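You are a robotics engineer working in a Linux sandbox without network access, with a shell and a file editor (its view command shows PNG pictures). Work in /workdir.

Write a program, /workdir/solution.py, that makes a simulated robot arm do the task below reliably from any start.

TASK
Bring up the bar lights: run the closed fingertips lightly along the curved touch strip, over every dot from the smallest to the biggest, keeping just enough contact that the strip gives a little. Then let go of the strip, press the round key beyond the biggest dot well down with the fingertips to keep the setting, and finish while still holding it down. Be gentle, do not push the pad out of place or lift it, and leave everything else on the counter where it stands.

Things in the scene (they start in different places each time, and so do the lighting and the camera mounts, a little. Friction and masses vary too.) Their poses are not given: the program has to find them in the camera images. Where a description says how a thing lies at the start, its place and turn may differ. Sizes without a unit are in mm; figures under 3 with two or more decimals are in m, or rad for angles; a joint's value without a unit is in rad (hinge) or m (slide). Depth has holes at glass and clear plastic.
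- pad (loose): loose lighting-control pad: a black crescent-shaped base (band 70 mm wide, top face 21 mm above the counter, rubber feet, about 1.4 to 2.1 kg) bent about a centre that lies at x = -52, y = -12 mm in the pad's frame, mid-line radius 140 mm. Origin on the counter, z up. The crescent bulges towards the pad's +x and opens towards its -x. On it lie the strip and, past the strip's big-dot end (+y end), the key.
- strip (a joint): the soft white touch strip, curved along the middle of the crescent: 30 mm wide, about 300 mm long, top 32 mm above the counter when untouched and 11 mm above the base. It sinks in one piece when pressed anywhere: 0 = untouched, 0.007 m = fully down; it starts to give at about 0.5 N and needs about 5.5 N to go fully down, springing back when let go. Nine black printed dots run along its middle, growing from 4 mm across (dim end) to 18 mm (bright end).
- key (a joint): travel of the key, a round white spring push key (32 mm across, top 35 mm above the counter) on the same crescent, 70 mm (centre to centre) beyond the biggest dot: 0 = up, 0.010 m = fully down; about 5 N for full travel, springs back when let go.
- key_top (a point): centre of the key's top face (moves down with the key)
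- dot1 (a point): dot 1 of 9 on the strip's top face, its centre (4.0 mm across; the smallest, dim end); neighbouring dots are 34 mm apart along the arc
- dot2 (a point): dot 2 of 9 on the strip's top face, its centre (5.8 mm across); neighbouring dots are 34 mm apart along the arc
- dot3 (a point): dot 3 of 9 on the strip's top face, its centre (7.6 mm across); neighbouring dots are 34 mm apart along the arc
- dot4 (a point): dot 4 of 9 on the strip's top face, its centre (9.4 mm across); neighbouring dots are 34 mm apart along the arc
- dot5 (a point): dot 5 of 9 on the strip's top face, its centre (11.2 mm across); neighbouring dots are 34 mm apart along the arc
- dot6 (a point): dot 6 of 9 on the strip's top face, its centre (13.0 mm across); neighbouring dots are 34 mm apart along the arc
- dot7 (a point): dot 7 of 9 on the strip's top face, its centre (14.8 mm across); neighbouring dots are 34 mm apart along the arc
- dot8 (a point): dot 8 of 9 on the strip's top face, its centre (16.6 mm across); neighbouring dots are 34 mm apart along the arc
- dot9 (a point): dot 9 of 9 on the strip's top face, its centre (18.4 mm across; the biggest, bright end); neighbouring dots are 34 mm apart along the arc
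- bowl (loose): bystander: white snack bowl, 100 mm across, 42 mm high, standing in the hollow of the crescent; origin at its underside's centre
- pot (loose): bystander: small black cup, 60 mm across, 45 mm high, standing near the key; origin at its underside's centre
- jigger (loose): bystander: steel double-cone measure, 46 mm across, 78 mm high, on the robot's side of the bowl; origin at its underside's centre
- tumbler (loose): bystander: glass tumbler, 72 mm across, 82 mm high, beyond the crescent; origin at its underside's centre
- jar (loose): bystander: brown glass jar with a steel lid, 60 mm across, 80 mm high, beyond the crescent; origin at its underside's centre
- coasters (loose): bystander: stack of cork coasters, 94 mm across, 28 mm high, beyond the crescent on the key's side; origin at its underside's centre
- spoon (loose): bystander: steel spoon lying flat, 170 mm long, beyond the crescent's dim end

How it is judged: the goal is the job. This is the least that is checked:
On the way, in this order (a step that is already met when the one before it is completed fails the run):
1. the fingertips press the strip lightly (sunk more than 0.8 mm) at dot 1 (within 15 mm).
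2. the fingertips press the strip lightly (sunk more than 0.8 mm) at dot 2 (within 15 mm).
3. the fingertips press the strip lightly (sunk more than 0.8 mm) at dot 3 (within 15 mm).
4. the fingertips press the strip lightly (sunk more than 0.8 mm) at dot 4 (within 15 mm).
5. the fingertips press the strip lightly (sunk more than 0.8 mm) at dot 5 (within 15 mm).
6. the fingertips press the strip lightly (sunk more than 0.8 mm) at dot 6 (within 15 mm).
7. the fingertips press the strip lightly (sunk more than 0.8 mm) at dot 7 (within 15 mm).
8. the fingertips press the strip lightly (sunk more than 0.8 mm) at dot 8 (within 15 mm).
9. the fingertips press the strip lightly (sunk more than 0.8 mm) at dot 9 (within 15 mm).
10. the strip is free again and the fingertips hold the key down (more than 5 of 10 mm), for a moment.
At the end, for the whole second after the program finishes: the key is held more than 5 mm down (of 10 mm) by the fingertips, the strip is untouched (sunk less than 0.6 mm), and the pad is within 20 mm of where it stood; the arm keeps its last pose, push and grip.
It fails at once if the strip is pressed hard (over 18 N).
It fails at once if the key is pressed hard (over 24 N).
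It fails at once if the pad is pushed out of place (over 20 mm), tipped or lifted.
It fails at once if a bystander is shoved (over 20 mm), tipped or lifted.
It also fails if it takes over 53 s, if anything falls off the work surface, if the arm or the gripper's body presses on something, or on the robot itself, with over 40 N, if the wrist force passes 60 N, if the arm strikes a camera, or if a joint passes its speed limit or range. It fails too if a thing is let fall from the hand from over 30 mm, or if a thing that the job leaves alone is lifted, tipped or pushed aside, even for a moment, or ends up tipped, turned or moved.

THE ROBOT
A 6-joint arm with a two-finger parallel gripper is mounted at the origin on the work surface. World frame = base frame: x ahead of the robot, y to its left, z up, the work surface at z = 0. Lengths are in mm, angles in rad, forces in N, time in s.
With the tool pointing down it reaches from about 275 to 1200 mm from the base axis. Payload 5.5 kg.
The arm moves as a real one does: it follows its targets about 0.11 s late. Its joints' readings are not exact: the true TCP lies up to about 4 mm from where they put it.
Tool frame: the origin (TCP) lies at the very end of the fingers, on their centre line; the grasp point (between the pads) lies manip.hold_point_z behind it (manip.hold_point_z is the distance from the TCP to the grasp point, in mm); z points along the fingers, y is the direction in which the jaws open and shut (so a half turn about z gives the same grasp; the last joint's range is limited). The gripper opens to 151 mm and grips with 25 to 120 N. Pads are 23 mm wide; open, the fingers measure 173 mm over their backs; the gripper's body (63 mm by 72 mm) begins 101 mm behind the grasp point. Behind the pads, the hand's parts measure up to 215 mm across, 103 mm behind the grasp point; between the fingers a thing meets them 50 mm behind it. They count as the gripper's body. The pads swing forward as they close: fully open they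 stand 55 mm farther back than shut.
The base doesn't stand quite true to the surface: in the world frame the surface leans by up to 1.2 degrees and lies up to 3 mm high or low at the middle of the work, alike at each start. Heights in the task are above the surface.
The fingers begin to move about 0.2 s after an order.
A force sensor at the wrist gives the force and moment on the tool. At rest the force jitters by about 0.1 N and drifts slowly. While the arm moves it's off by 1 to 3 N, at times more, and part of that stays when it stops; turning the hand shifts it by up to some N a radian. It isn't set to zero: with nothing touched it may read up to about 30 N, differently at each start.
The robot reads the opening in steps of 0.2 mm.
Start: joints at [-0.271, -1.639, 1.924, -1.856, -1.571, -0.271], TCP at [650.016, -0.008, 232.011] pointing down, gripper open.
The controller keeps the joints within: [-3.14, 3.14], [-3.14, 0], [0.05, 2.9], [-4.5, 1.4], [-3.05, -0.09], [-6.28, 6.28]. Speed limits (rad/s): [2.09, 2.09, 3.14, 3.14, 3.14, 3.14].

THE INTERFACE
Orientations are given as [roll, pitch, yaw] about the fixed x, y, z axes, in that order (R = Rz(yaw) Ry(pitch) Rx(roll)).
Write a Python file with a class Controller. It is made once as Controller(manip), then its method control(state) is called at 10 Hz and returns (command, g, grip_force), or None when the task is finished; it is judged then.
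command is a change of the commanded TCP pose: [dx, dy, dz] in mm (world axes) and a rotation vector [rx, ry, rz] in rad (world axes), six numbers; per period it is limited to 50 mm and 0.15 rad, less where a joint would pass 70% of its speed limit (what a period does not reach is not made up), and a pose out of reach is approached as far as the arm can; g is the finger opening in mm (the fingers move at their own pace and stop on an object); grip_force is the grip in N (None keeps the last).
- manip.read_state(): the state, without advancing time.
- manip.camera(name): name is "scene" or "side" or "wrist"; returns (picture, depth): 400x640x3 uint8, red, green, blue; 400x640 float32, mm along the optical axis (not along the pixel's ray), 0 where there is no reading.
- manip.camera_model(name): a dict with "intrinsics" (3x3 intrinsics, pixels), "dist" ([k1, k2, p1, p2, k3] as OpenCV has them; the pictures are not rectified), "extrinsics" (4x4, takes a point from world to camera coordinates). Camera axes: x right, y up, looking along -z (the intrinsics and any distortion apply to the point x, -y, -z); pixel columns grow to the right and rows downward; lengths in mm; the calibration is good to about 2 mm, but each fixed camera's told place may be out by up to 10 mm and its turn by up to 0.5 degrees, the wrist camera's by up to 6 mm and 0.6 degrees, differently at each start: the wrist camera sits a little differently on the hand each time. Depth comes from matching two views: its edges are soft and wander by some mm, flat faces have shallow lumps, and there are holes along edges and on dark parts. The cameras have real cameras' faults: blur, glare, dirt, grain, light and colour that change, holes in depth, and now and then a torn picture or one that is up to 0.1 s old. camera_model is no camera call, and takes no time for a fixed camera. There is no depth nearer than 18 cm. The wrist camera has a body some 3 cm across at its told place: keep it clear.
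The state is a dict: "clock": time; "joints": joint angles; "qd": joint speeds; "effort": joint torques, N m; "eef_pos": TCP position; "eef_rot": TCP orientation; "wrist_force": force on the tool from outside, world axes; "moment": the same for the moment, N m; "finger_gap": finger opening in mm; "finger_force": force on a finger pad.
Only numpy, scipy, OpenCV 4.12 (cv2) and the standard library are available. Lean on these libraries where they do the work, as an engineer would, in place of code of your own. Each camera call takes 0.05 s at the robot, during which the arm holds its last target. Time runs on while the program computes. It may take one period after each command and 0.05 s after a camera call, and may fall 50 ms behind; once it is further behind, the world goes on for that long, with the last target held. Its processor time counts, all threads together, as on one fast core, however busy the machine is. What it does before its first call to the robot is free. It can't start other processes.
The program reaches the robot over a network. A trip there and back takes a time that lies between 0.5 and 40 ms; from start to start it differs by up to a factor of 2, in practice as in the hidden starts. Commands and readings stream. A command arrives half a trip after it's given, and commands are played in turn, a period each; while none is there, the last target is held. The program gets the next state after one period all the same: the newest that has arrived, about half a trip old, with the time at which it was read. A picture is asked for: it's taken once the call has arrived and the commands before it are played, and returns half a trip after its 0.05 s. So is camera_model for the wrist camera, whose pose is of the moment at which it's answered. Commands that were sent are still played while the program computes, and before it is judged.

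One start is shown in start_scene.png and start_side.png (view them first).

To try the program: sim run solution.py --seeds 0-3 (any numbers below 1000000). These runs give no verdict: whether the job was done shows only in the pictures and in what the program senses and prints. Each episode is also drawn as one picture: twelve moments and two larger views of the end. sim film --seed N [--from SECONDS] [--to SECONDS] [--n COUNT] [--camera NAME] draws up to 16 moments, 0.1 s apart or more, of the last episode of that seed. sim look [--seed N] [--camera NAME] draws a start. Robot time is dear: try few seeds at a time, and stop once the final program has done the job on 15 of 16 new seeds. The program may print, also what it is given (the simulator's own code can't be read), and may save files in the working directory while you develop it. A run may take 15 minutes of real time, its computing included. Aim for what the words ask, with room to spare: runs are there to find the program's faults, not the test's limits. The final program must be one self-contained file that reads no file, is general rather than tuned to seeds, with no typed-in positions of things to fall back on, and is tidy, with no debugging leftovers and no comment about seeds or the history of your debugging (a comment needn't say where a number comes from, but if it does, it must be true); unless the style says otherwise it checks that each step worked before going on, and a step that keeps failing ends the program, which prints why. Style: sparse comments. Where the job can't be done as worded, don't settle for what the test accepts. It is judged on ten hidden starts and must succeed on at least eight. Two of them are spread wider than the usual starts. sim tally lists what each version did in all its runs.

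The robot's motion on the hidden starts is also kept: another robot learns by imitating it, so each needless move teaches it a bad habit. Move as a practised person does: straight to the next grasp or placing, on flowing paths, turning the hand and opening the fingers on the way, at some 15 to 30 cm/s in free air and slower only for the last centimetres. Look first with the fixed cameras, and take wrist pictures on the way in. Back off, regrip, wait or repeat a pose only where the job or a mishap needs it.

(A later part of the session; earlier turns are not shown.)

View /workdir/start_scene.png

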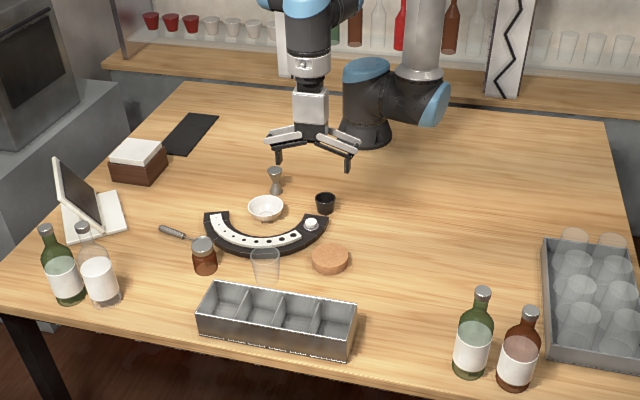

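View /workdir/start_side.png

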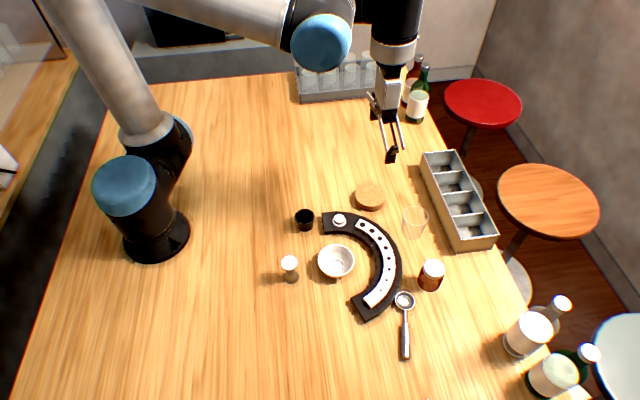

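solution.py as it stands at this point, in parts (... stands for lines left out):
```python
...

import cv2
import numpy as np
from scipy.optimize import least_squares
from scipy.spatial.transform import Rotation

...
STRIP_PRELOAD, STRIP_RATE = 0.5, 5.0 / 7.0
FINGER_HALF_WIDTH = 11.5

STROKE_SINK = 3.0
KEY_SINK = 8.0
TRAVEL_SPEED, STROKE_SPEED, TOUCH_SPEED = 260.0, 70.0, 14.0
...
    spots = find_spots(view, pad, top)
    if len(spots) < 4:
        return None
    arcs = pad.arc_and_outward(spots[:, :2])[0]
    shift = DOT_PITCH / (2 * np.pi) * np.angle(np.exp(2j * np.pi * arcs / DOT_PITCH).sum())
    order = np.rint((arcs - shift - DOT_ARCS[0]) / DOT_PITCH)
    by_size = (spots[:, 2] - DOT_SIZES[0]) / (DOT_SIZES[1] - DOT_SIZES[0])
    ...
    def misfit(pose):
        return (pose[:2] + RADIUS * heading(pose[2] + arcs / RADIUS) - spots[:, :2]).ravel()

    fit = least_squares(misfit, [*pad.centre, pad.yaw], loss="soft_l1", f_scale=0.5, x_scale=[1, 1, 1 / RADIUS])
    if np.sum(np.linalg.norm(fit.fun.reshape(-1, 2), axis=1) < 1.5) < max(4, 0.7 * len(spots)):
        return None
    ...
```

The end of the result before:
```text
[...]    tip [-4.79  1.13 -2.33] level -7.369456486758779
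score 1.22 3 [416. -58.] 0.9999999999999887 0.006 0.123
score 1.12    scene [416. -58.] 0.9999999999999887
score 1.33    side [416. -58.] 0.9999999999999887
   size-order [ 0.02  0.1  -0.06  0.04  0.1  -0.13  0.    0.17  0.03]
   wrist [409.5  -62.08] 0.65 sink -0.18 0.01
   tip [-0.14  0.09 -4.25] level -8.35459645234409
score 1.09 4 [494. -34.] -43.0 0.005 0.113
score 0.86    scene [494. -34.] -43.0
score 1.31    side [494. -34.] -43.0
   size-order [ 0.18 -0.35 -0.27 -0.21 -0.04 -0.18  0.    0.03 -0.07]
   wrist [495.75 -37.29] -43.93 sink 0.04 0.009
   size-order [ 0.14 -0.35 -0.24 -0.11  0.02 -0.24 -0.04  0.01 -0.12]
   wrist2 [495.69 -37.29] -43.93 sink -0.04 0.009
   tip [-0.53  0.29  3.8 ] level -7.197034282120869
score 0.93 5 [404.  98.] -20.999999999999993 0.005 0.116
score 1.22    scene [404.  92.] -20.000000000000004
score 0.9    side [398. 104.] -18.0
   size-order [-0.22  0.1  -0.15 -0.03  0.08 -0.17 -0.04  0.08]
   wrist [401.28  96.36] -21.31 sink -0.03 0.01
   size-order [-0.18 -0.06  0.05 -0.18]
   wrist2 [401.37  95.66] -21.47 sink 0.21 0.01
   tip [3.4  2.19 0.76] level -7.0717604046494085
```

```bash
cd /workdir; python3 - <<'E'
s=open('solution.py').read()
s=s.replace("""    arcs = pad.arc_and_outward(spots[:, :2])[0]
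""","""    centre = least_squares(lambda c: np.linalg.norm(spots[:, :2] - c, axis=1) - RADIUS, pad.centre, loss="soft_l1").x
    arcs = Pad(centre, pad.yaw).arc_and_outward(spots[:, :2])[0]
""").replace("[*pad.centre, pad.yaw], loss","[*centre, pad.yaw], loss")
s+='''

def pace(length, speed, acceleration, end_speed=0.0):
    """The share of a path covered after each period, starting from rest."""
    s = np.linspace(0, length, 400)
    v = np.sqrt(np.minimum(2 * acceleration * s, end_speed ** 2 + 2 * acceleration * (length - s))).clip(max=speed)
    t = np.r_[0, np.cumsum(2 * np.diff(s) / (v[1:] + v[:-1]))]
    return np.interp(np.linspace(0, t[-1], int(np.ceil(t[-1] / PERIOD)) + 1)[1:], t, s / length)


def sweep(controls, speed, acceleration, end_speed, least_time=0.0):
    """Points along a Bezier curve, one per period."""
    curve = BPoly(np.array(controls)[:, None], [0, 1])(np.linspace(0, 1, 200))
    s = np.r_[0, np.cumsum(np.linalg.norm(np.diff(curve, axis=0), axis=1))]
    speed = s[-1] / max(s[-1] / speed, least_time)
    return interp1d(s / s[-1], curve, axis=0)(pace(s[-1], speed, acceleration, end_speed))


class Controller:
    def __init__(self, manip):
        self.manip = manip
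        self.steps = self.job()
        self.state = self.target = self.yaw = self.pad = self.mount = self.slope = None
        self.free_force = 0.0

    def control(self, state):
        self.state = state
        try:
            return next(self.steps, None)
        except StepFailed as failure:
            print(f"Stopped: {failure}")
            return None

    def job(self):
        self.target, self.yaw = np.array(self.state["eef_pos"], float), self.state["eef_rot"][2]
        self.survey()
        yield from self.approach()
        yield from self.sight_dots()
        yield from self.touch_strip()
        yield from self.stroke()
        yield from self.press_key()

    def move(self, position, yaw=None):
        shift, turn = position - self.target, 0.0 if yaw is None else yaw - self.yaw
        self.target, self.yaw = self.target + shift, self.yaw + turn
        return np.r_[shift, 0, 0, turn], 0.0, GRIP

    def push(self):
        return self.state["wrist_force"][2] - self.free_force

    def fixed_view(self, name):
        model = self.manip.camera_model(name)
        return View(*self.manip.camera(name), model, np.linalg.inv(model["extrinsics"]))

    def wrist_view(self):
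        picture, depth = self.manip.camera("wrist")
        self.state = self.manip.read_state()
        return View(picture, depth, self.wrist_model, tool_pose(self.state) @ self.mount)

    def set_height(self, point, height):
        """Shift the counter's plane so that the point lies this high over it."""
        self.pad.counter = np.r_[self.slope, point[2] - height - self.slope @ point[:2]]

    def height(self, point):
        return point[2] - level(self.pad.counter, point[:2])

    def survey(self):
        self.wrist_model = self.manip.camera_model("wrist")
        self.mount = np.linalg.inv(self.wrist_model["extrinsics"] @ tool_pose(self.state))
        for _ in range(4):
            views = [self.fixed_view("scene"), self.fixed_view("side")]
            self.pad = find_pad(views)
            if self.pad:
                self.pad.counter = np.nanmean([view.counter for view in views + [self.wrist_view()]], axis=0)
                self.slope = self.pad.counter[:2]
                return
        raise StepFailed("the fixed cameras do not show the pad")

    def approach(self):
        above = self.pad.point(FIRST_ARC, STRIP_TOP + 65)
        start_yaw, turn = self.yaw, wrap(self.pad.yaw + HAND_YAW - self.yaw)
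        least_time = max(1.2, 1.3 * abs(turn) / TURN_SPEED)
        path = sweep([self.target, above + 70 * UP, above], TRAVEL_SPEED, 600, 80, least_time)
        for point, phase in zip(path, np.linspace(0, np.pi, len(path) + 1)[1:]):
            yield self.move(point, start_yaw + turn * (1 - np.cos(phase)) / 2)

    def sight_dots(self):
        for drop in (7, 6):
            yield self.move(self.target - drop * UP)
        for drop in (5, 4, 3, 2, 0, 0, 0, 0):
            view = self.wrist_view()
            tool = tool_pose(self.state)
            offset = fingertip_offset(view, tool) if self.state["finger_gap"] < 1 else None
            pad = fit_dots(view, self.pad, STRIP_TOP)
            if pad and offset is not None:
                self.mount[:3, 3] -= offset
                error = tool[:3, :3] @ offset
                self.pad = Pad(pad.centre - error[:2], pad.yaw)
                self.set_height(pad.point(FIRST_ARC, 0) - error, 0)
                return
            yield self.move(self.target - drop * UP)
        raise StepFailed("the wrist camera does not show the dots and the shut fingertips")

    def descend(self, arc, height, speed, force_limit):
        """Lower the fingertips onto a place on the pad, slowing as they near it, until there or resisted."""
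        goal = self.pad.point(arc, height)
        while (gap := self.target[2] - goal[2]) > 0.01 and self.push() < force_limit:
            drop = min(gap, PERIOD * min(speed, TOUCH_SPEED + 2.5 * gap))
            aside = (goal - self.target)[:2] * min(1, 2 * drop / gap)
            yield self.move(self.target + np.r_[aside, -drop])

    def touch_strip(self):
        self.free_force = self.state["wrist_force"][2]
        yield from self.descend(FIRST_ARC, STRIP_TOP + 5, 70, 6)
        self.free_force = self.state["wrist_force"][2]
        yield from self.descend(FIRST_ARC, STRIP_TOP - STROKE_SINK, TOUCH_SPEED, 3.5)
        for _ in range(8):
            yield self.move(self.target)
            sink = self.gauge_strip()
            if 1.8 < sink < 4.5:
                return
            yield self.move(self.pad.point(FIRST_ARC, STRIP_TOP - STROKE_SINK))
        raise StepFailed("the strip does not give as it should at the first dot")

    def gauge_strip(self):
        """Measure the strip's sink, and take the pad's height under the fingertips from it."""
        self.view = self.wrist_view()
        sink = strip_sink(self.view, self.pad)
        if np.isfinite(sink):
            self.set_height(self.state["eef_pos"], STRIP_TOP - sink)
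        return sink

    def stroke(self):
        checks = list(DOT_ARCS[[2, 4, 6]])
        for arc in FIRST_ARC + (LAST_ARC - FIRST_ARC) * pace(LAST_ARC - FIRST_ARC, STROKE_SPEED, 200):
            yield self.move(self.pad.point(arc, STRIP_TOP - STROKE_SINK))
            if checks and arc > checks[0]:
                checks.pop(0)
                self.gauge_strip()
        self.gauge_strip()

    def press_key(self):
        above = self.pad.point(KEY_ARC, KEY_TOP + 5)
        for point in sweep([self.target, self.target + 30 * UP, above + 20 * UP, above], 150, 400, 25):
            yield self.move(point)
        yield from self.descend(KEY_ARC, KEY_TOP, 20, 8)
        self.free_force = self.state["wrist_force"][2]
        yield from self.descend(KEY_ARC, KEY_TOP - KEY_SINK, 20, 7)
        for _ in range(4):
            yield self.move(self.target)
        self.wrist_view()
'''
s=s.replace("from scipy.optimize","from scipy.interpolate import BPoly, interp1d\nfrom scipy.optimize").replace("STROKE_SINK = 3.0","FIRST_ARC, LAST_ARC = DOT_ARCS[0] - 2, DOT_ARCS[-1] + 2\nHAND_YAW = 0.12  # from the middle dot's direction: keeps the strip in the wrist camera's view throughout\nSTROKE_SINK = 3.0")
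open('solution.py','w').write(s)
E
cat > dbg.py <<'E'

import pickle
np.set_printoptions(precision=2,suppress=True,linewidth=170)
_C=Controller
class Spy:
    def __init__(s,m): s.m=m; s.pics=[]
    def __getattr__(s,k): return getattr(s.m,k)
    def camera(s,n):
        a=s.m.read_state(); r=s.m.camera(n); s.pics.append(dict(name=n,im=r[0],d=r[1].copy(),before=a,after=s.m.read_state(),model=None if n=='wrist' else s.m.camera_model(n),phase=s.c.phase())); return r
class Controller(_C):
    def __init__(s,m):
        super().__init__(Spy(m)); s.manip.c=s; s.log=[]; s.ph='survey'
    def phase(s): return s.ph
    def approach(s): s.ph='approach'; return super().approach()
    def sight_dots(s): s.ph='sight'; return super().sight_dots()
    def touch_strip(s): s.ph='touch'; return super().touch_strip()
    def stroke(s): s.ph='stroke'; return super().stroke()
    def press_key(s): s.ph='key'; return super().press_key()
    def control(s,st):
        r=super().control(st)
        s.log.append(dict(st=st,target=s.target.copy(),ph=s.ph,pad=s.pad and (s.pad.centre.copy(),s.pad.yaw,s.pad.counter.copy()),free=s.free_force))
        if r is None:
            n='data/r_%d.pkl'%(int(s.manip.pics[0]['im'].sum())%1000000)
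            pickle.dump(dict(log=s.log,pics=s.manip.pics,mount=s.mount,model=s.wrist_model),open(n,'wb')); print(n)
        return r
E
cat > go.sh <<'E'
cat solution.py dbg.py > dev.py
sim run dev.py --seeds $1 | tee out.txt | grep -v drawn
awk '/^seed [0-9]+:/{s=$2+0} /data\/r_/{system("mv "$1" data/run"s".pkl")}' out.txt
grep drawn out.txt | head -1
E
cat > an.py <<'E'
import sys,pickle
from solution import *
np.set_printoptions(precision=2,suppress=True,linewidth=170)
verbose='-v' in sys.argv
for sd in [a for a in sys.argv[1:] if a!='-v']:
    D=pickle.load(open(f'data/run{sd}.pkl','rb')); L=D['log']; print('== seed',sd,'slope',np.degrees(L[0]['pad'][2][:2]))
    f0=L[0]['st']['wrist_force']; ev=[]
    for l in L:
        p=Pad(*l['pad']);st=l['st'];x=st['eef_pos']
        if verbose: ev.append((st['clock'],f"{l['ph']:8s} arc/out {np.array(p.arc_and_outward(x[:2]))} h {x[2]-level(p.counter,x[:2]):.2f} th {l['target'][2]-level(p.counter,l['target'][:2]):.2f} F {st['wrist_force']-f0} push {st['wrist_force'][2]-l['free']:.2f}"))
    pad=Pad(*[l for l in L if l['ph']=='touch'][0]['pad'])
    for q in D['pics']:
        if q['name']!='wrist': continue
        T=tool_pose(q['after']);v=View(q['im'],q['d'],D['model'],T@D['mount']);x=T[:3,3]
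        k=strip_sink(v,pad);f=fit_dots(v,pad,32-np.nan_to_num(k))
        ev.append((q['after']['clock']-1e-4,f"  PIC {q['phase']:7s} dt {q['after']['clock']-q['before']['clock']:.3f} arc {pad.arc_and_outward(x[:2])[0]:.0f} sink {k:.2f} openloop {32-x[2]+level(pad.counter,x[:2]):.2f} tip-under-32 {32-x[2]+level(v.counter,x[:2]):.2f} tilt {np.degrees(v.counter[:2])} "+(f"seen arc/out {np.array(f.arc_and_outward(x[:2]))} dkey {(f.point(KEY_ARC,0)-pad.point(KEY_ARC,0))[:2]}" if f else '')))
    for t,e in sorted(ev): print(f'{t:.2f}',e)
E
bash go.sh 0-1; python3 an.py -v 0 1
```

```text
seed 0: ran (12.47 s, 0.11 s of it while the program computed)
  peaks (forces smoothed over 0.04 s; joint_speed as a share of its limit): {'wrist_N': 5.95, 'joint_speed': 0.21}
  printed:
    data/r_239022.pkl
seed 1: ran (11.97 s, 0.11 s of it while the program computed)
  peaks (forces smoothed over 0.04 s; joint_speed as a share of its limit): {'wrist_N': 5.18, 'joint_speed': 0.27}
  printed:
    data/r_375889.pkl
2 run
seed 0 drawn, picture: /workdir/pics/film_8_0.png
== seed 0 slope [-0.7   0.57]
0.00 approach arc/out [194.82  72.41] h 233.22 th 232.67 F [0. 0. 0.] push -7.24
0.32   PIC survey  dt 0.067 arc 199 sink -0.09 openloop -209.08 tip-under-32 -206.10 tilt [-0.69  0.61] seen arc/out [200.4   70.69] dkey [ 0.71 -0.95]
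0.42 approach arc/out [194.74  72.15] h 233.20 th 231.00 F [0.04 0.34 0.28] push -6.96
0.53 approach arc/out [194.24  69.83] h 232.71 th 228.16 F [ 0.48  0.95 -0.55] push -7.79
0.62 approach arc/out [192.81  63.22] h 231.30 th 224.08 F [ 0.14  1.27 -0.11] push -7.35
0.72 approach arc/out [189.99  51.5 ] h 228.71 th 218.78 F [0.12 0.28 0.14] push -7.10
0.82 approach arc/out [185.24  34.93] h 225.03 th 213.07 F [-0.05  0.62  0.37] push -6.87
0.93 approach arc/out [177.92  14.42] h 220.12 th 207.07 F [ 0.36  0.03 -0.9 ] push -8.14
1.02 approach arc/out [167.6   -7.16] h 214.54 th 200.72 F [ 2.12  0.89 -0.27] push -7.51
1.12 approach arc/out [153.11 -27.93] h 208.63 th 193.95 F [ 0.48  0.58 -0.16] push -7.40
1.23 approach arc/out [132.56 -46.97] h 202.35 th 186.69 F [ 1.07 -0.   -0.08] push -7.32
1.32 approach arc/out [102.54 -62.98] h 195.65 th 178.82 F [ 0.03 -0.04 -0.31] push -7.55
1.43 approach arc/out [ 60.32 -73.75] h 188.50 th 170.16 F [ 1.18 -0.48 -1.25] push -8.49
1.52 approach arc/out [  8.88 -76.83] h 180.75 th 160.46 F [0.5  0.26 0.48] push -6.76
1.62 approach arc/out [-39.99 -71.32] h 172.24 th 149.28 F [1.39 0.42 1.22] push -6.02
1.73 approach arc/out [-77.31 -59.29] h 162.76 th 135.83 F [ 1.78  0.25 -0.1 ] push -7.34
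1.82 approach arc/out [-103.02  -43.63] h 151.85 th 121.12 F [ 1.42 -0.52  0.72] push -6.51
1.93 approach arc/out [-120.08  -26.88] h 139.02 th 107.30 F [ 2.23 -1.    0.27] push -6.96
2.02 approach arc/out [-130.48  -12.85] h 124.72 th 97.00 F [ 1.39 -1.6  -0.54] push -7.78
2.12 sight    arc/out [-135.7    -4.18] h 111.00 th 90.00 F [ 0.25 -1.69 -0.59] push -7.82
2.23 sight    arc/out [-137.55   -0.82] h 100.00 th 84.00 F [ 0.81 -1.45 -0.35] push -7.59
2.33 touch    arc/out [-140.16   -1.49] h 99.77 th 84.86 F [ 1.69 -0.65 -0.16] push 1.09
2.39   PIC sight   dt 0.067 arc -140 sink -0.11 openloop -63.51 tip-under-32 -63.51 tilt [-0.32  0.76] seen arc/out [-140.17   -1.28] dkey [ 0.28 -0.05]
2.49 touch    arc/out [-140.16   -1.39] h 91.70 th 77.87 F [ 1.31 -0.97  0.35] push 1.60
2.59 touch    arc/out [-139.6    -1.03] h 86.35 th 70.87 F [ 1.36 -0.83  0.19] push 1.44
2.69 touch    arc/out [-139.18   -0.81] h 79.57 th 63.88 F [ 1.39 -0.84 -0.14] push 1.12
2.79 touch    arc/out [-138.77   -0.51] h 72.65 th 56.88 F [ 1.87 -0.52 -0.35] push 0.91
2.89 touch    arc/out [-138.51   -0.36] h 65.57 th 50.51 F [ 1.7  -1.47  0.3 ] push 1.56
2.99 touch    arc/out [-138.23   -0.17] h 58.67 th 45.74 F [ 1.48 -1.34 -0.1 ] push 1.16
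3.09 touch    arc/out [-138.09   -0.07] h 52.33 th 42.15 F [ 1.77 -0.04 -0.09] push 1.17
3.19 touch    arc/out [-138.08   -0.09] h 47.08 th 39.46 F [ 1.66 -1.25 -0.12] push 1.14
3.29 touch    arc/out [-138.05   -0.05] h 43.15 th 37.45 F [ 1.56 -0.8  -0.24] push 1.02
3.39 touch    arc/out [-138.02   -0.04] h 40.23 th 37.00 F [ 1.51 -0.96  0.12] push 1.37
3.49 touch    arc/out [-138.04   -0.09] h 38.09 th 35.60 F [ 1.43 -0.49 -0.22] push 0.00
3.59 touch    arc/out [-138.01   -0.04] h 37.08 th 34.20 F [ 1.07 -0.26  0.82] push 1.04
3.69 touch    arc/out [-137.98   -0.  ] h 35.95 th 32.80 F [ 0.83 -0.3   1.4 ] push 1.62
3.79 touch    arc/out [-137.98    0.04] h 34.61 th 31.40 F [ 0.6  -0.11  2.48] push 2.70
3.89 touch    arc/out [-137.99   -0.01] h 33.22 th 30.00 F [0.24 0.39 3.14] push 3.36
3.99 touch    arc/out [-137.99    0.  ] h 31.83 th 30.00 F [-0.28  1.13  4.46] push 4.68
4.09 touch    arc/out [-137.98   -0.03] h 25.88 th 29.00 F [-0.35  0.99  4.87] push 5.10
4.16   PIC touch   dt 0.067 arc -138 sink 6.48 openloop 1.77 tip-under-32 4.71 tilt [-0.3   0.77] seen arc/out [-138.12   -0.12] dkey [ 0.07 -0.13]
4.26 touch    arc/out [-138.05   -0.04] h 25.73 th 29.00 F [0.31 0.34 4.59] push 4.81
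4.36 stroke   arc/out [-138.02   -0.02] h 27.24 th 29.00 F [-0.62  1.06  3.53] push 3.76
4.42   PIC touch   dt 0.067 arc -138 sink 4.01 openloop -1.46 tip-under-32 2.16 tilt [-0.31  0.8 ] seen arc/out [-138.04   -0.06] dkey [ 0.07 -0.03]
4.53 stroke   arc/out [-137.93   -0.04] h 28.31 th 29.00 F [-0.74  0.45  2.69] push 2.92
4.62 stroke   arc/out [-137.15   -0.03] h 28.76 th 29.00 F [-1.47 -0.6   2.52] push 2.74
4.72 stroke   arc/out [-134.57    0.02] h 28.99 th 29.00 F [-1.23 -0.44  2.41] push 2.63
4.83 stroke   arc/out [-130.09    0.02] h 29.05 th 29.00 F [-1.36 -0.6   1.97] push 2.20
4.92 stroke   arc/out [-124.     -0.03] h 28.98 th 29.00 F [-0.99 -0.69  2.53] push 2.75
5.03 stroke   arc/out [-117.14    0.01] h 29.07 th 29.00 F [-0.9  -0.98  2.25] push 2.47
5.12 stroke   arc/out [-110.16    0.02] h 29.07 th 29.00 F [-1.99 -1.21  1.94] push 2.17
5.22 stroke   arc/out [-103.17    0.09] h 29.15 th 29.00 F [-0.4  -1.66  2.48] push 2.70
5.33 stroke   arc/out [-96.2    0.06] h 29.11 th 29.00 F [-1.09 -1.26  1.79] push 2.01
5.42 stroke   arc/out [-89.2    0.06] h 29.10 th 29.00 F [-1.23 -1.51  2.31] push 2.53
5.53 stroke   arc/out [-82.2    0.03] h 29.10 th 29.00 F [-1.04 -1.97  3.01] push 3.23
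5.62 stroke   arc/out [-75.23   0.11] h 29.17 th 29.00 F [-1.21 -1.47  2.57] push 2.79
5.69   PIC stroke  dt 0.067 arc -71 sink 2.84 openloop -2.59 tip-under-32 0.92 tilt [-0.41  0.79] seen arc/out [-107.66   -0.47] dkey [-21.51  22.74]
5.79 stroke   arc/out [-66.52   0.15] h 29.17 th 29.00 F [-1.27 -2.63  2.96] push 3.18
5.89 stroke   arc/out [-61.01   0.06] h 29.11 th 29.00 F [-1.09 -2.73  3.03] push 3.25
5.99 stroke   arc/out [-54.25   0.1 ] h 29.13 th 29.00 F [-0.26 -1.47  2.75] push 2.97
6.09 stroke   arc/out [-47.3    0.15] h 29.16 th 29.00 F [-0.36 -1.98  2.42] push 2.64
6.19 stroke   arc/out [-40.34   0.18] h 29.17 th 29.00 F [-0.75 -2.84  2.67] push 2.89
6.29 stroke   arc/out [-33.33   0.2 ] h 29.20 th 29.00 F [-1.06 -3.05  2.96] push 3.18
6.39 stroke   arc/out [-26.36   0.17] h 29.18 th 29.00 F [-0.48 -2.87  2.63] push 2.85
6.49 stroke   arc/out [-19.39   0.2 ] h 29.19 th 29.00 F [-0.84 -2.63  2.14] push 2.36
6.59 stroke   arc/out [-12.38   0.24] h 29.24 th 29.00 F [-0.5  -2.91  2.26] push 2.48
6.69 stroke   arc/out [-5.4   0.26] h 28.91 th 29.00 F [ 0.74 -2.71  2.94] push 3.16
6.77   PIC stroke  dt 0.075 arc -0 sink 3.11 openloop -2.68 tip-under-32 1.00 tilt [-0.44  0.73] seen arc/out [-38.01  -1.64] dkey [-20.2   23.96]
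6.87 stroke   arc/out [3.4  0.25] h 28.92 th 29.00 F [-0.59 -3.25  2.93] push 3.15
6.97 stroke   arc/out [8.82 0.22] h 29.10 th 29.00 F [-0.23 -3.24  2.58] push 2.80
7.07 stroke   arc/out [15.57  0.23] h 29.21 th 29.00 F [ 0.04 -2.96  2.74] push 2.96
7.17 stroke   arc/out [22.55  0.21] h 29.24 th 29.00 F [ 0.56 -2.31  3.29] push 3.52
7.27 stroke   arc/out [29.48  0.22] h 29.22 th 29.00 F [ 0.11 -2.59  2.25] push 2.47
7.37 stroke   arc/out [36.49  0.22] h 29.26 th 29.00 F [ 0.86 -2.8   2.46] push 2.69
7.47 stroke   arc/out [43.46  0.23] h 29.26 th 29.00 F [ 0.62 -2.92  2.31] push 2.53
7.57 stroke   arc/out [50.45  0.25] h 29.28 th 29.00 F [ 1.07 -2.96  2.05] push 2.27
7.67 stroke   arc/out [57.42  0.24] h 29.28 th 29.00 F [ 0.69 -2.91  1.74] push 1.96
7.77 stroke   arc/out [64.36  0.25] h 29.36 th 29.00 F [ 0.98 -2.92  2.39] push 2.61
7.83   PIC stroke  dt 0.067 arc 69 sink 2.64 openloop -3.10 tip-under-32 0.40 tilt [-0.43  0.72] seen arc/out [66.19 -0.58] dkey [1.08 2.34]
7.93 stroke   arc/out [73.11  0.29] h 29.34 th 29.00 F [ 1.13 -3.19  2.45] push 2.67
8.03 stroke   arc/out [78.6   0.25] h 29.32 th 29.00 F [ 1.2  -3.77  2.06] push 2.28
8.13 stroke   arc/out [85.35  0.29] h 29.34 th 29.00 F [ 1.24 -3.53  2.06] push 2.28
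8.23 stroke   arc/out [92.3   0.24] h 29.32 th 29.00 F [ 1.44 -3.23  2.79] push 3.01
8.33 stroke   arc/out [99.25  0.24] h 29.33 th 29.00 F [ 1.79 -4.27  2.65] push 2.87
8.43 stroke   arc/out [106.21   0.22] h 29.33 th 29.00 F [ 1.3  -3.74  2.28] push 2.51
8.53 stroke   arc/out [113.22   0.21] h 29.32 th 29.00 F [ 1.88 -2.66  1.85] push 2.07
8.63 stroke   arc/out [120.18   0.17] h 29.27 th 29.00 F [ 2.08 -3.92  1.45] push 1.67
8.73 stroke   arc/out [126.79   0.22] h 29.32 th 29.00 F [ 2.67 -2.7   2.46] push 2.68
8.83 stroke   arc/out [132.13   0.24] h 29.32 th 29.00 F [ 1.85 -2.61  1.77] push 1.99
8.93 key      arc/out [135.6    0.23] h 29.90 th 31.52 F [ 1.36 -2.73  2.09] push 2.31
9.00   PIC stroke  dt 0.067 arc 137 sink 2.09 openloop -3.06 tip-under-32 0.06 tilt [-0.41  0.68] seen arc/out [138.16  -0.97] dkey [ 2.09 -0.71]
9.10 key      arc/out [137.58   0.21] h 30.05 th 37.08 F [ 2.04 -2.83  1.59] push 1.81
9.20 key      arc/out [138.01   0.07] h 31.65 th 44.54 F [ 2.39 -2.29 -0.05] push 0.17
9.30 key      arc/out [139.67  -0.47] h 36.02 th 50.73 F [ 1.99 -1.85 -1.02] push -0.80
9.40 key      arc/out [144.66  -1.43] h 42.70 th 53.55 F [ 1.64 -2.17  0.56] push 0.78
9.50 key      arc/out [154.74  -2.92] h 48.95 th 53.10 F [ 1.58 -1.48  0.55] push 0.77
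9.60 key      arc/out [168.46  -3.84] h 52.54 th 49.63 F [ 2.84 -1.81  1.69] push 1.91
9.70 key      arc/out [183.04  -3.43] h 52.93 th 44.22 F [ 1.72 -0.38  0.48] push 0.70
9.80 key      arc/out [195.2   -2.01] h 50.30 th 40.00 F [1.29 0.18 0.63] push 0.85
9.90 key      arc/out [202.69  -0.67] h 45.62 th 38.00 F [ 0.6   0.37 -0.34] push -0.12
10.00 key      arc/out [205.5   -0.15] h 41.26 th 36.00 F [ 1.41 -0.27 -0.66] push -0.44
10.10 key      arc/out [205.97   0.01] h 38.61 th 35.00 F [ 1.84 -0.72  0.2 ] push 0.42
10.20 key      arc/out [205.99   0.02] h 36.61 th 33.00 F [ 1.59 -0.78 -0.34] push 0.00
10.30 key      arc/out [206.     0.03] h 35.22 th 31.00 F [ 1.8  -1.15  0.4 ] push 0.74
10.40 key      arc/out [205.96   0.05] h 33.50 th 29.00 F [ 1.08 -0.4   1.21] push 1.55
10.50 key      arc/out [205.93   0.05] h 31.57 th 27.10 F [ 1.01 -0.33  2.27] push 2.61
10.60 key      arc/out [205.96   0.07] h 29.61 th 27.00 F [ 0.91 -0.31  3.14] push 3.48
10.70 key      arc/out [205.96   0.07] h 27.85 th 27.00 F [ 1.01 -0.25  3.54] push 3.87
10.80 key      arc/out [205.96   0.05] h 27.24 th 27.00 F [ 0.07 -0.08  3.8 ] push 4.14
10.90 key      arc/out [205.94   0.1 ] h 27.17 th 27.00 F [0.09 0.15 4.2 ] push 4.54
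11.00 key      arc/out [205.95   0.1 ] h 27.15 th 27.00 F [0.2  0.11 3.84] push 4.18
11.10 key      arc/out [205.93   0.07] h 27.15 th 27.00 F [ 0.01 -0.16  4.07] push 4.41
11.17   PIC key     dt 0.067 arc 206 sink -0.15 openloop -0.27 tip-under-32 2.37 tilt [-0.44  0.62] 
== seed 1 slope [-0.5   0.34]
0.00 approach arc/out [-252.02  124.66] h 242.99 th 241.98 F [0. 0. 0.] push -1.87
0.32   PIC survey  dt 0.067 arc -249 sink -0.04 openloop -208.94 tip-under-32 -205.71 tilt [-0.72  0.32] seen arc/out [-248.22  128.23] dkey [-3.05  0.64]
0.42 approach arc/out [-251.95  124.49] h 242.93 th 238.93 F [ 0.23 -0.06  0.22] push -1.65
0.52 approach arc/out [-251.3   122.53] h 242.04 th 233.71 F [-0.29 -0.47  0.79] push -1.08
0.62 approach arc/out [-249.39  116.94] h 239.43 th 226.26 F [-0.07 -0.56  0.27] push -1.60
0.72 approach arc/out [-245.83  107.21] h 234.79 th 217.94 F [ 0.79 -0.95 -0.59] push -2.46
0.82 approach arc/out [-240.43   93.88] h 227.95 th 209.17 F [ 0.2   0.41 -0.35] push -2.22
0.92 approach arc/out [-233.62   79.27] h 219.88 th 199.86 F [-0.23  0.49 -0.34] push -2.21
1.02 approach arc/out [-225.66   65.11] h 211.29 th 189.91 F [0.76 0.   0.53] push -1.33
1.12 approach arc/out [-216.72   51.85] h 202.10 th 179.15 F [-0.03  0.49 -0.32] push -2.19
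1.22 approach arc/out [-206.67   39.72] h 192.35 th 167.39 F [ 0.68  1.25 -0.08] push -1.94
1.32 approach arc/out [-195.5    28.84] h 181.72 th 154.31 F [0.87 1.14 1.28] push -0.59
1.42 approach arc/out [-183.4    19.56] h 170.17 th 139.48 F [1.66 1.67 0.2 ] push -1.67
1.52 approach arc/out [-170.68   12.02] h 157.40 th 122.57 F [0.88 1.41 0.81] push -1.06
1.62 approach arc/out [-158.19    6.34] h 142.89 th 107.43 F [-0.04  3.87 -0.38] push -2.24
1.72 approach arc/out [-147.49    2.64] h 126.84 th 97.00 F [ 0.07  2.79 -0.38] push -2.25
1.82 sight    arc/out [-141.01    0.63] h 111.56 th 90.00 F [ 0.75  3.66 -0.34] push -2.21
1.92 sight    arc/out [-138.58   -0.03] h 100.01 th 84.00 F [ 0.76  2.6  -0.26] push -2.13
2.02 touch    arc/out [-134.55    3.86] h 89.81 th 74.92 F [ 0.69  2.43 -0.36] push 0.38
2.08   PIC sight   dt 0.067 arc -135 sink -0.14 openloop -53.51 tip-under-32 -53.55 tilt [-0.69  0.01] seen arc/out [-134.43    3.99] dkey [0.01 0.11]
2.18 touch    arc/out [-134.68    3.8 ] h 81.75 th 67.92 F [1.25 2.72 0.46] push 1.20
2.28 touch    arc/out [-135.32    3.17] h 76.48 th 60.92 F [1.44 2.53 0.81] push 1.54
2.38 touch    arc/out [-136.22    2.06] h 69.63 th 53.91 F [1.07 2.52 0.26] push 0.99
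2.48 touch    arc/out [-136.96    1.21] h 62.66 th 48.28 F [ 1.06  2.43 -0.23] push 0.51
2.58 touch    arc/out [-137.5    0.6] h 55.78 th 44.06 F [ 0.95  2.71 -0.19] push 0.55
2.68 touch    arc/out [-137.81    0.12] h 49.80 th 40.90 F [0.98 1.82 0.16] push 0.89
2.78 touch    arc/out [-137.96   -0.01] h 45.22 th 38.52 F [0.86 2.52 0.51] push 1.24
2.88 touch    arc/out [-138.01   -0.1 ] h 41.73 th 37.00 F [0.49 2.4  0.1 ] push 0.83
2.98 touch    arc/out [-138.01   -0.06] h 39.19 th 35.60 F [ 0.53  2.31 -0.13] push 0.00
3.08 touch    arc/out [-138.     -0.04] h 37.44 th 34.20 F [ 0.94  2.15 -0.  ] push 0.13
3.18 touch    arc/out [-138.02   -0.  ] h 35.98 th 32.80 F [0.56 2.37 1.09] push 1.21
3.28 touch    arc/out [-137.99    0.  ] h 34.60 th 31.40 F [0.16 2.34 1.84] push 1.96
3.38 touch    arc/out [-137.99    0.01] h 33.20 th 30.00 F [-0.51  1.91  2.72] push 2.85
3.48 touch    arc/out [-138.01    0.03] h 31.85 th 30.00 F [-0.71  2.28  3.84] push 3.96
3.58 touch    arc/out [-137.99    0.05] h 26.60 th 29.00 F [-1.08  2.23  3.97] push 4.10
3.65   PIC touch   dt 0.067 arc -138 sink 5.73 openloop 1.70 tip-under-32 4.64 tilt [-0.72  0.05] seen arc/out [-138.3     0.12] dkey [0.09 0.73]
3.75 touch    arc/out [-137.99   -0.05] h 26.39 th 29.00 F [-0.27  2.41  3.93] push 4.06
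3.85 stroke   arc/out [-138.01    0.02] h 27.48 th 29.00 F [-1.26  2.25  3.49] push 3.61
3.92   PIC touch   dt 0.067 arc -138 sink 3.89 openloop -0.90 tip-under-32 2.63 tilt [-0.73  0.03] seen arc/out [-138.3     0.21] dkey [-0.1   0.53]
4.02 stroke   arc/out [-137.85   -0.03] h 28.38 th 29.00 F [-0.71  1.26  2.66] push 2.78
4.12 stroke   arc/out [-137.15    0.07] h 28.91 th 29.00 F [ 0.69 -0.32  2.57] push 2.70
4.22 stroke   arc/out [-134.65    0.21] h 29.17 th 29.00 F [ 0.98 -0.71  2.18] push 2.30
4.32 stroke   arc/out [-130.2     0.23] h 29.22 th 29.00 F [ 1.53 -0.45  2.11] push 2.24
4.42 stroke   arc/out [-124.07    0.21] h 29.23 th 29.00 F [ 1.49 -0.35  2.49] push 2.62
4.52 stroke   arc/out [-117.26    0.16] h 29.20 th 29.00 F [1.78 0.29 2.42] push 2.55
4.62 stroke   arc/out [-110.25    0.14] h 29.19 th 29.00 F [1.63 0.08 2.32] push 2.45
4.72 stroke   arc/out [-103.29    0.17] h 29.21 th 29.00 F [1.79 0.09 2.1 ] push 2.23
4.82 stroke   arc/out [-96.34   0.2 ] h 29.24 th 29.00 F [1.66 0.47 1.93] push 2.06
4.92 stroke   arc/out [-89.32   0.17] h 29.23 th 29.00 F [1.5  0.49 1.75] push 1.88
5.02 stroke   arc/out [-82.36   0.16] h 29.25 th 29.00 F [1.66 0.07 2.62] push 2.74
5.12 stroke   arc/out [-75.34   0.17] h 29.76 th 29.00 F [1.92 0.42 2.26] push 2.39
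5.18   PIC stroke  dt 0.067 arc -71 sink 2.21 openloop -2.04 tip-under-32 0.86 tilt [-0.69 -0.04] seen arc/out [-73.79  -0.11] dkey [-0.83  4.44]
5.28 stroke   arc/out [-66.64   0.23] h 29.73 th 29.00 F [ 1.95 -0.16  1.76] push 1.88
5.38 stroke   arc/out [-61.19   0.22] h 29.43 th 29.00 F [ 1.91 -0.03  1.9 ] push 2.03
5.48 stroke   arc/out [-54.44   0.2 ] h 29.33 th 29.00 F [2.17 0.71 2.27] push 2.40
5.58 stroke   arc/out [-47.43   0.19] h 29.30 th 29.00 F [2.36 0.73 2.3 ] push 2.42
5.68 stroke   arc/out [-40.55   0.21] h 29.34 th 29.00 F [2.36 0.8  1.99] push 2.12
5.78 stroke   arc/out [-33.51   0.2 ] h 29.32 th 29.00 F [2.64 0.8  1.93] push 2.06
5.88 stroke   arc/out [-26.55   0.18] h 29.32 th 29.00 F [2.22 0.98 2.11] push 2.24
5.98 stroke   arc/out [-19.57   0.13] h 29.28 th 29.00 F [1.46 0.37 2.16] push 2.28
6.08 stroke   arc/out [-12.56   0.17] h 29.31 th 29.00 F [3.11 0.66 2.62] push 2.74
6.18 stroke   arc/out [-5.59  0.16] h 29.59 th 29.00 F [2.58 1.1  2.4 ] push 2.52
6.25   PIC stroke  dt 0.067 arc -1 sink 2.41 openloop -1.59 tip-under-32 1.11 tilt [-0.63 -0.09] seen arc/out [-3.57 -1.18] dkey [-1.35  3.13]
6.35 stroke   arc/out [3.1 0.2] h 29.57 th 29.00 F [2.82 0.57 1.87] push 2.00
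6.45 stroke   arc/out [8.56 0.19] h 29.44 th 29.00 F [3.24 1.07 1.92] push 2.04
6.55 stroke   arc/out [15.34  0.16] h 29.35 th 29.00 F [2.83 1.97 2.65] push 2.77
6.65 stroke   arc/out [22.27  0.17] h 29.39 th 29.00 F [2.79 1.16 2.38] push 2.50
6.75 stroke   arc/out [29.27  0.12] h 29.34 th 29.00 F [3.12 1.51 2.49] push 2.61
6.85 stroke   arc/out [36.23  0.13] h 29.39 th 29.00 F [2.82 1.99 1.87] push 2.00
6.95 stroke   arc/out [43.2  0.1] h 29.39 th 29.00 F [2.24 1.97 2.46] push 2.59
7.05 stroke   arc/out [50.2   0.11] h 29.39 th 29.00 F [3.37 1.67 1.74] push 1.87
7.15 stroke   arc/out [57.22  0.08] h 29.36 th 29.00 F [2.72 2.69 2.38] push 2.51
7.25 stroke   arc/out [64.21  0.08] h 29.57 th 29.00 F [2.67 1.82 2.07] push 2.19
7.32   PIC stroke  dt 0.075 arc 69 sink 2.45 openloop -1.34 tip-under-32 1.05 tilt [-0.65 -0.1 ] seen arc/out [66.53 -0.37] dkey [-2.44  0.08]
7.42 stroke   arc/out [72.99  0.1 ] h 29.55 th 29.00 F [3.42 1.86 2.28] push 2.41
7.53 stroke   arc/out [78.37  0.03] h 29.44 th 29.00 F [2.74 1.96 2.04] push 2.17
7.62 stroke   arc/out [85.11  0.02] h 29.41 th 29.00 F [2.74 2.29 2.05] push 2.17
7.72 stroke   arc/out [92.1   0.04] h 29.40 th 29.00 F [3.32 2.15 2.55] push 2.68
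7.83 stroke   arc/out [99.08 -0.04] h 29.37 th 29.00 F [2.55 3.21 3.09] push 3.22
7.92 stroke   arc/out [106.05  -0.04] h 29.39 th 29.00 F [2.7  2.14 2.63] push 2.76
8.03 stroke   arc/out [113.01  -0.06] h 29.42 th 29.00 F [2.65 3.45 2.39] push 2.52
8.12 stroke   arc/out [120.02  -0.07] h 29.38 th 29.00 F [3.46 2.75 2.25] push 2.37
8.22 stroke   arc/out [126.7   -0.07] h 29.35 th 29.00 F [2.35 2.9  2.11] push 2.24
8.32 stroke   arc/out [131.99  -0.07] h 29.37 th 29.00 F [2.36 2.99 2.22] push 2.35
8.43 key      arc/out [135.46  -0.05] h 29.58 th 31.18 F [2.4  2.66 2.21] push 2.34
8.49   PIC stroke  dt 0.067 arc 137 sink 2.37 openloop -1.17 tip-under-32 1.08 tilt [-0.64 -0.12] seen arc/out [138.11  -0.65] dkey [0.87 1.46]
8.59 key      arc/out [137.43  -0.02] h 29.76 th 36.75 F [2.67 3.   1.72] push 1.85
8.69 key      arc/out [137.92  -0.07] h 31.34 th 44.25 F [1.81 2.62 0.04] push 0.17
8.79 key      arc/out [139.72  -0.44] h 35.74 th 50.50 F [ 1.83  2.82 -0.79] push -0.66
8.89 key      arc/out [144.7   -1.53] h 42.46 th 53.38 F [ 1.62  2.35 -0.39] push -0.26
8.99 key      arc/out [154.86  -3.19] h 48.74 th 52.99 F [1.48 2.42 0.26] push 0.39
9.09 key      arc/out [168.51  -4.22] h 52.46 th 49.57 F [0.87 2.25 0.21] push 0.34
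9.19 key      arc/out [183.11  -3.77] h 52.85 th 44.20 F [0.9  1.98 1.3 ] push 1.43
9.29 key      arc/out [195.23  -2.29] h 50.23 th 40.00 F [0.38 2.55 0.49] push 0.62
9.39 key      arc/out [202.67  -0.79] h 45.56 th 38.00 F [-0.29  1.64 -0.57] push -0.45
9.49 key      arc/out [205.4   -0.11] h 41.28 th 36.00 F [ 0.52  2.27 -0.79] push -0.66
9.59 key      arc/out [205.97   0.02] h 38.58 th 35.00 F [0.82 2.48 0.34] push 0.46
9.69 key      arc/out [206.05   0.01] h 36.58 th 33.00 F [1.36 2.4  0.09] push 0.00
9.79 key      arc/out [205.99   0.  ] h 35.22 th 31.00 F [0.79 1.98 0.63] push 0.54
9.89 key      arc/out [205.99  -0.01] h 33.48 th 29.00 F [0.34 1.95 1.35] push 1.26
9.99 key      arc/out [206.     0.02] h 31.53 th 27.10 F [-0.45  1.99  1.8 ] push 1.71
10.09 key      arc/out [205.97   0.02] h 29.57 th 27.00 F [-0.19  2.12  3.07] push 2.99
10.19 key      arc/out [205.97   0.03] h 27.82 th 27.00 F [-0.41  2.49  3.71] push 3.62
10.29 key      arc/out [205.97   0.05] h 27.21 th 27.00 F [-0.57  1.92  3.9 ] push 3.81
10.39 key      arc/out [205.95   0.02] h 27.12 th 27.00 F [-1.12  1.91  3.89] push 3.81
10.49 key      arc/out [205.97   0.01] h 27.10 th 27.00 F [-1.26  1.89  3.97] push 3.88
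10.59 key      arc/out [205.94   0.01] h 27.10 th 27.00 F [-1.24  1.91  4.04] push 3.95
10.66   PIC key     dt 0.067 arc 206 sink -0.23 openloop 1.37 tip-under-32 3.57 tilt [-0.61 -0.14]
```

View /workdir/pics/film_8_0.png

```bash
cd /workdir; cat > v4.py <<'E'
import sys,pickle
from solution import *
np.set_printoptions(precision=1,suppress=True,linewidth=170)
rows=[]
for sd in sys.argv[1:]:
    D=pickle.load(open(f'data/run{sd}.pkl','rb')); W=[q for q in D['pics'] if q['name']=='wrist']
    a=[];b=[]
    for q in (W[1],W[-2],W[-1]):
        T=tool_pose(q['after']);v=View(q['im'],q['d'],D['model'],T@D['mount'])
        a.append(q['im'][...,::-1]);b.append(cv2.applyColorMap(np.clip((np.nan_to_num(v.height)-15)*255/25,0,255).astype(np.uint8),cv2.COLORMAP_TURBO))
    P=(v.points-T[:3,3])@T[:3,:3]
    print([ (x,round(float(np.median(v.height[(abs(P[...,0]-x)<.5)&(abs(P[...,1])<5)&(v.height<40)])),1)) for x in range(11,24)])
    rows+=[np.hstack(a),np.hstack(b)]
cv2.imwrite('m.png',np.vstack(rows))
E
python3 v4.py 0 1
```

View /workdir/m.png

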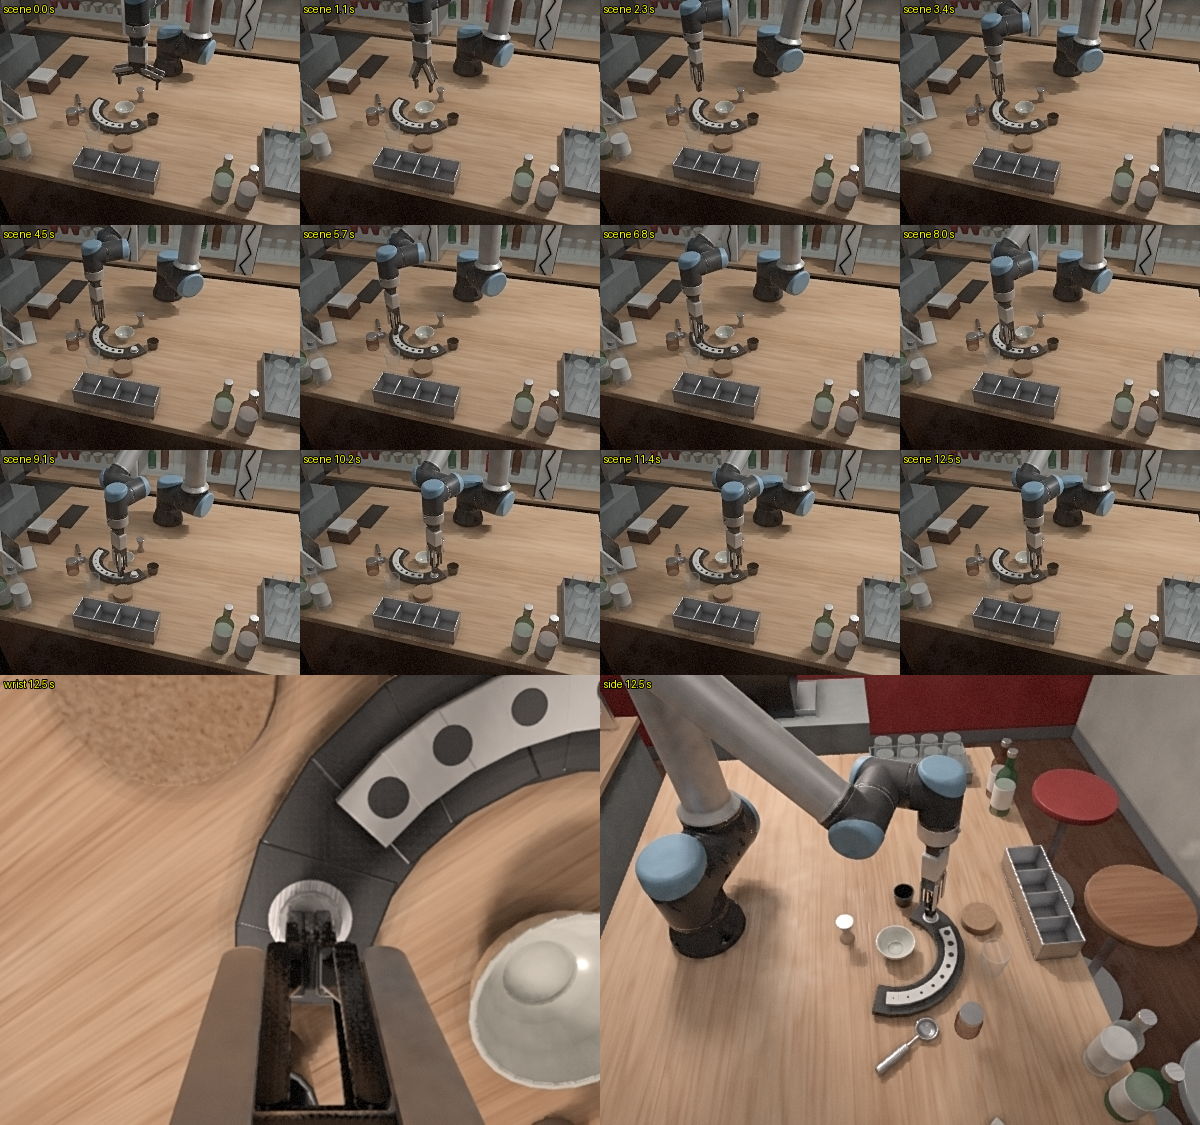

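```text
[(11, 31.5), (12, 27.7), (13, 27.6), (14, 27.3), (15, 27.5), (16, 26.8), (17, 25.5), (18, 22.8), (19, 21.4), (20, 21.3), (21, 21.1), (22, 21.4), (23, 21.2)]
[(11, 32.4), (12, 29.6), (13, 27.0), (14, 26.9), (15, 27.2), (16, 26.7), (17, 26.4), (18, 24.3), (19, 21.5), (20, 21.3), (21, 21.6), (22, 21.6), (23, 21.5)]
```

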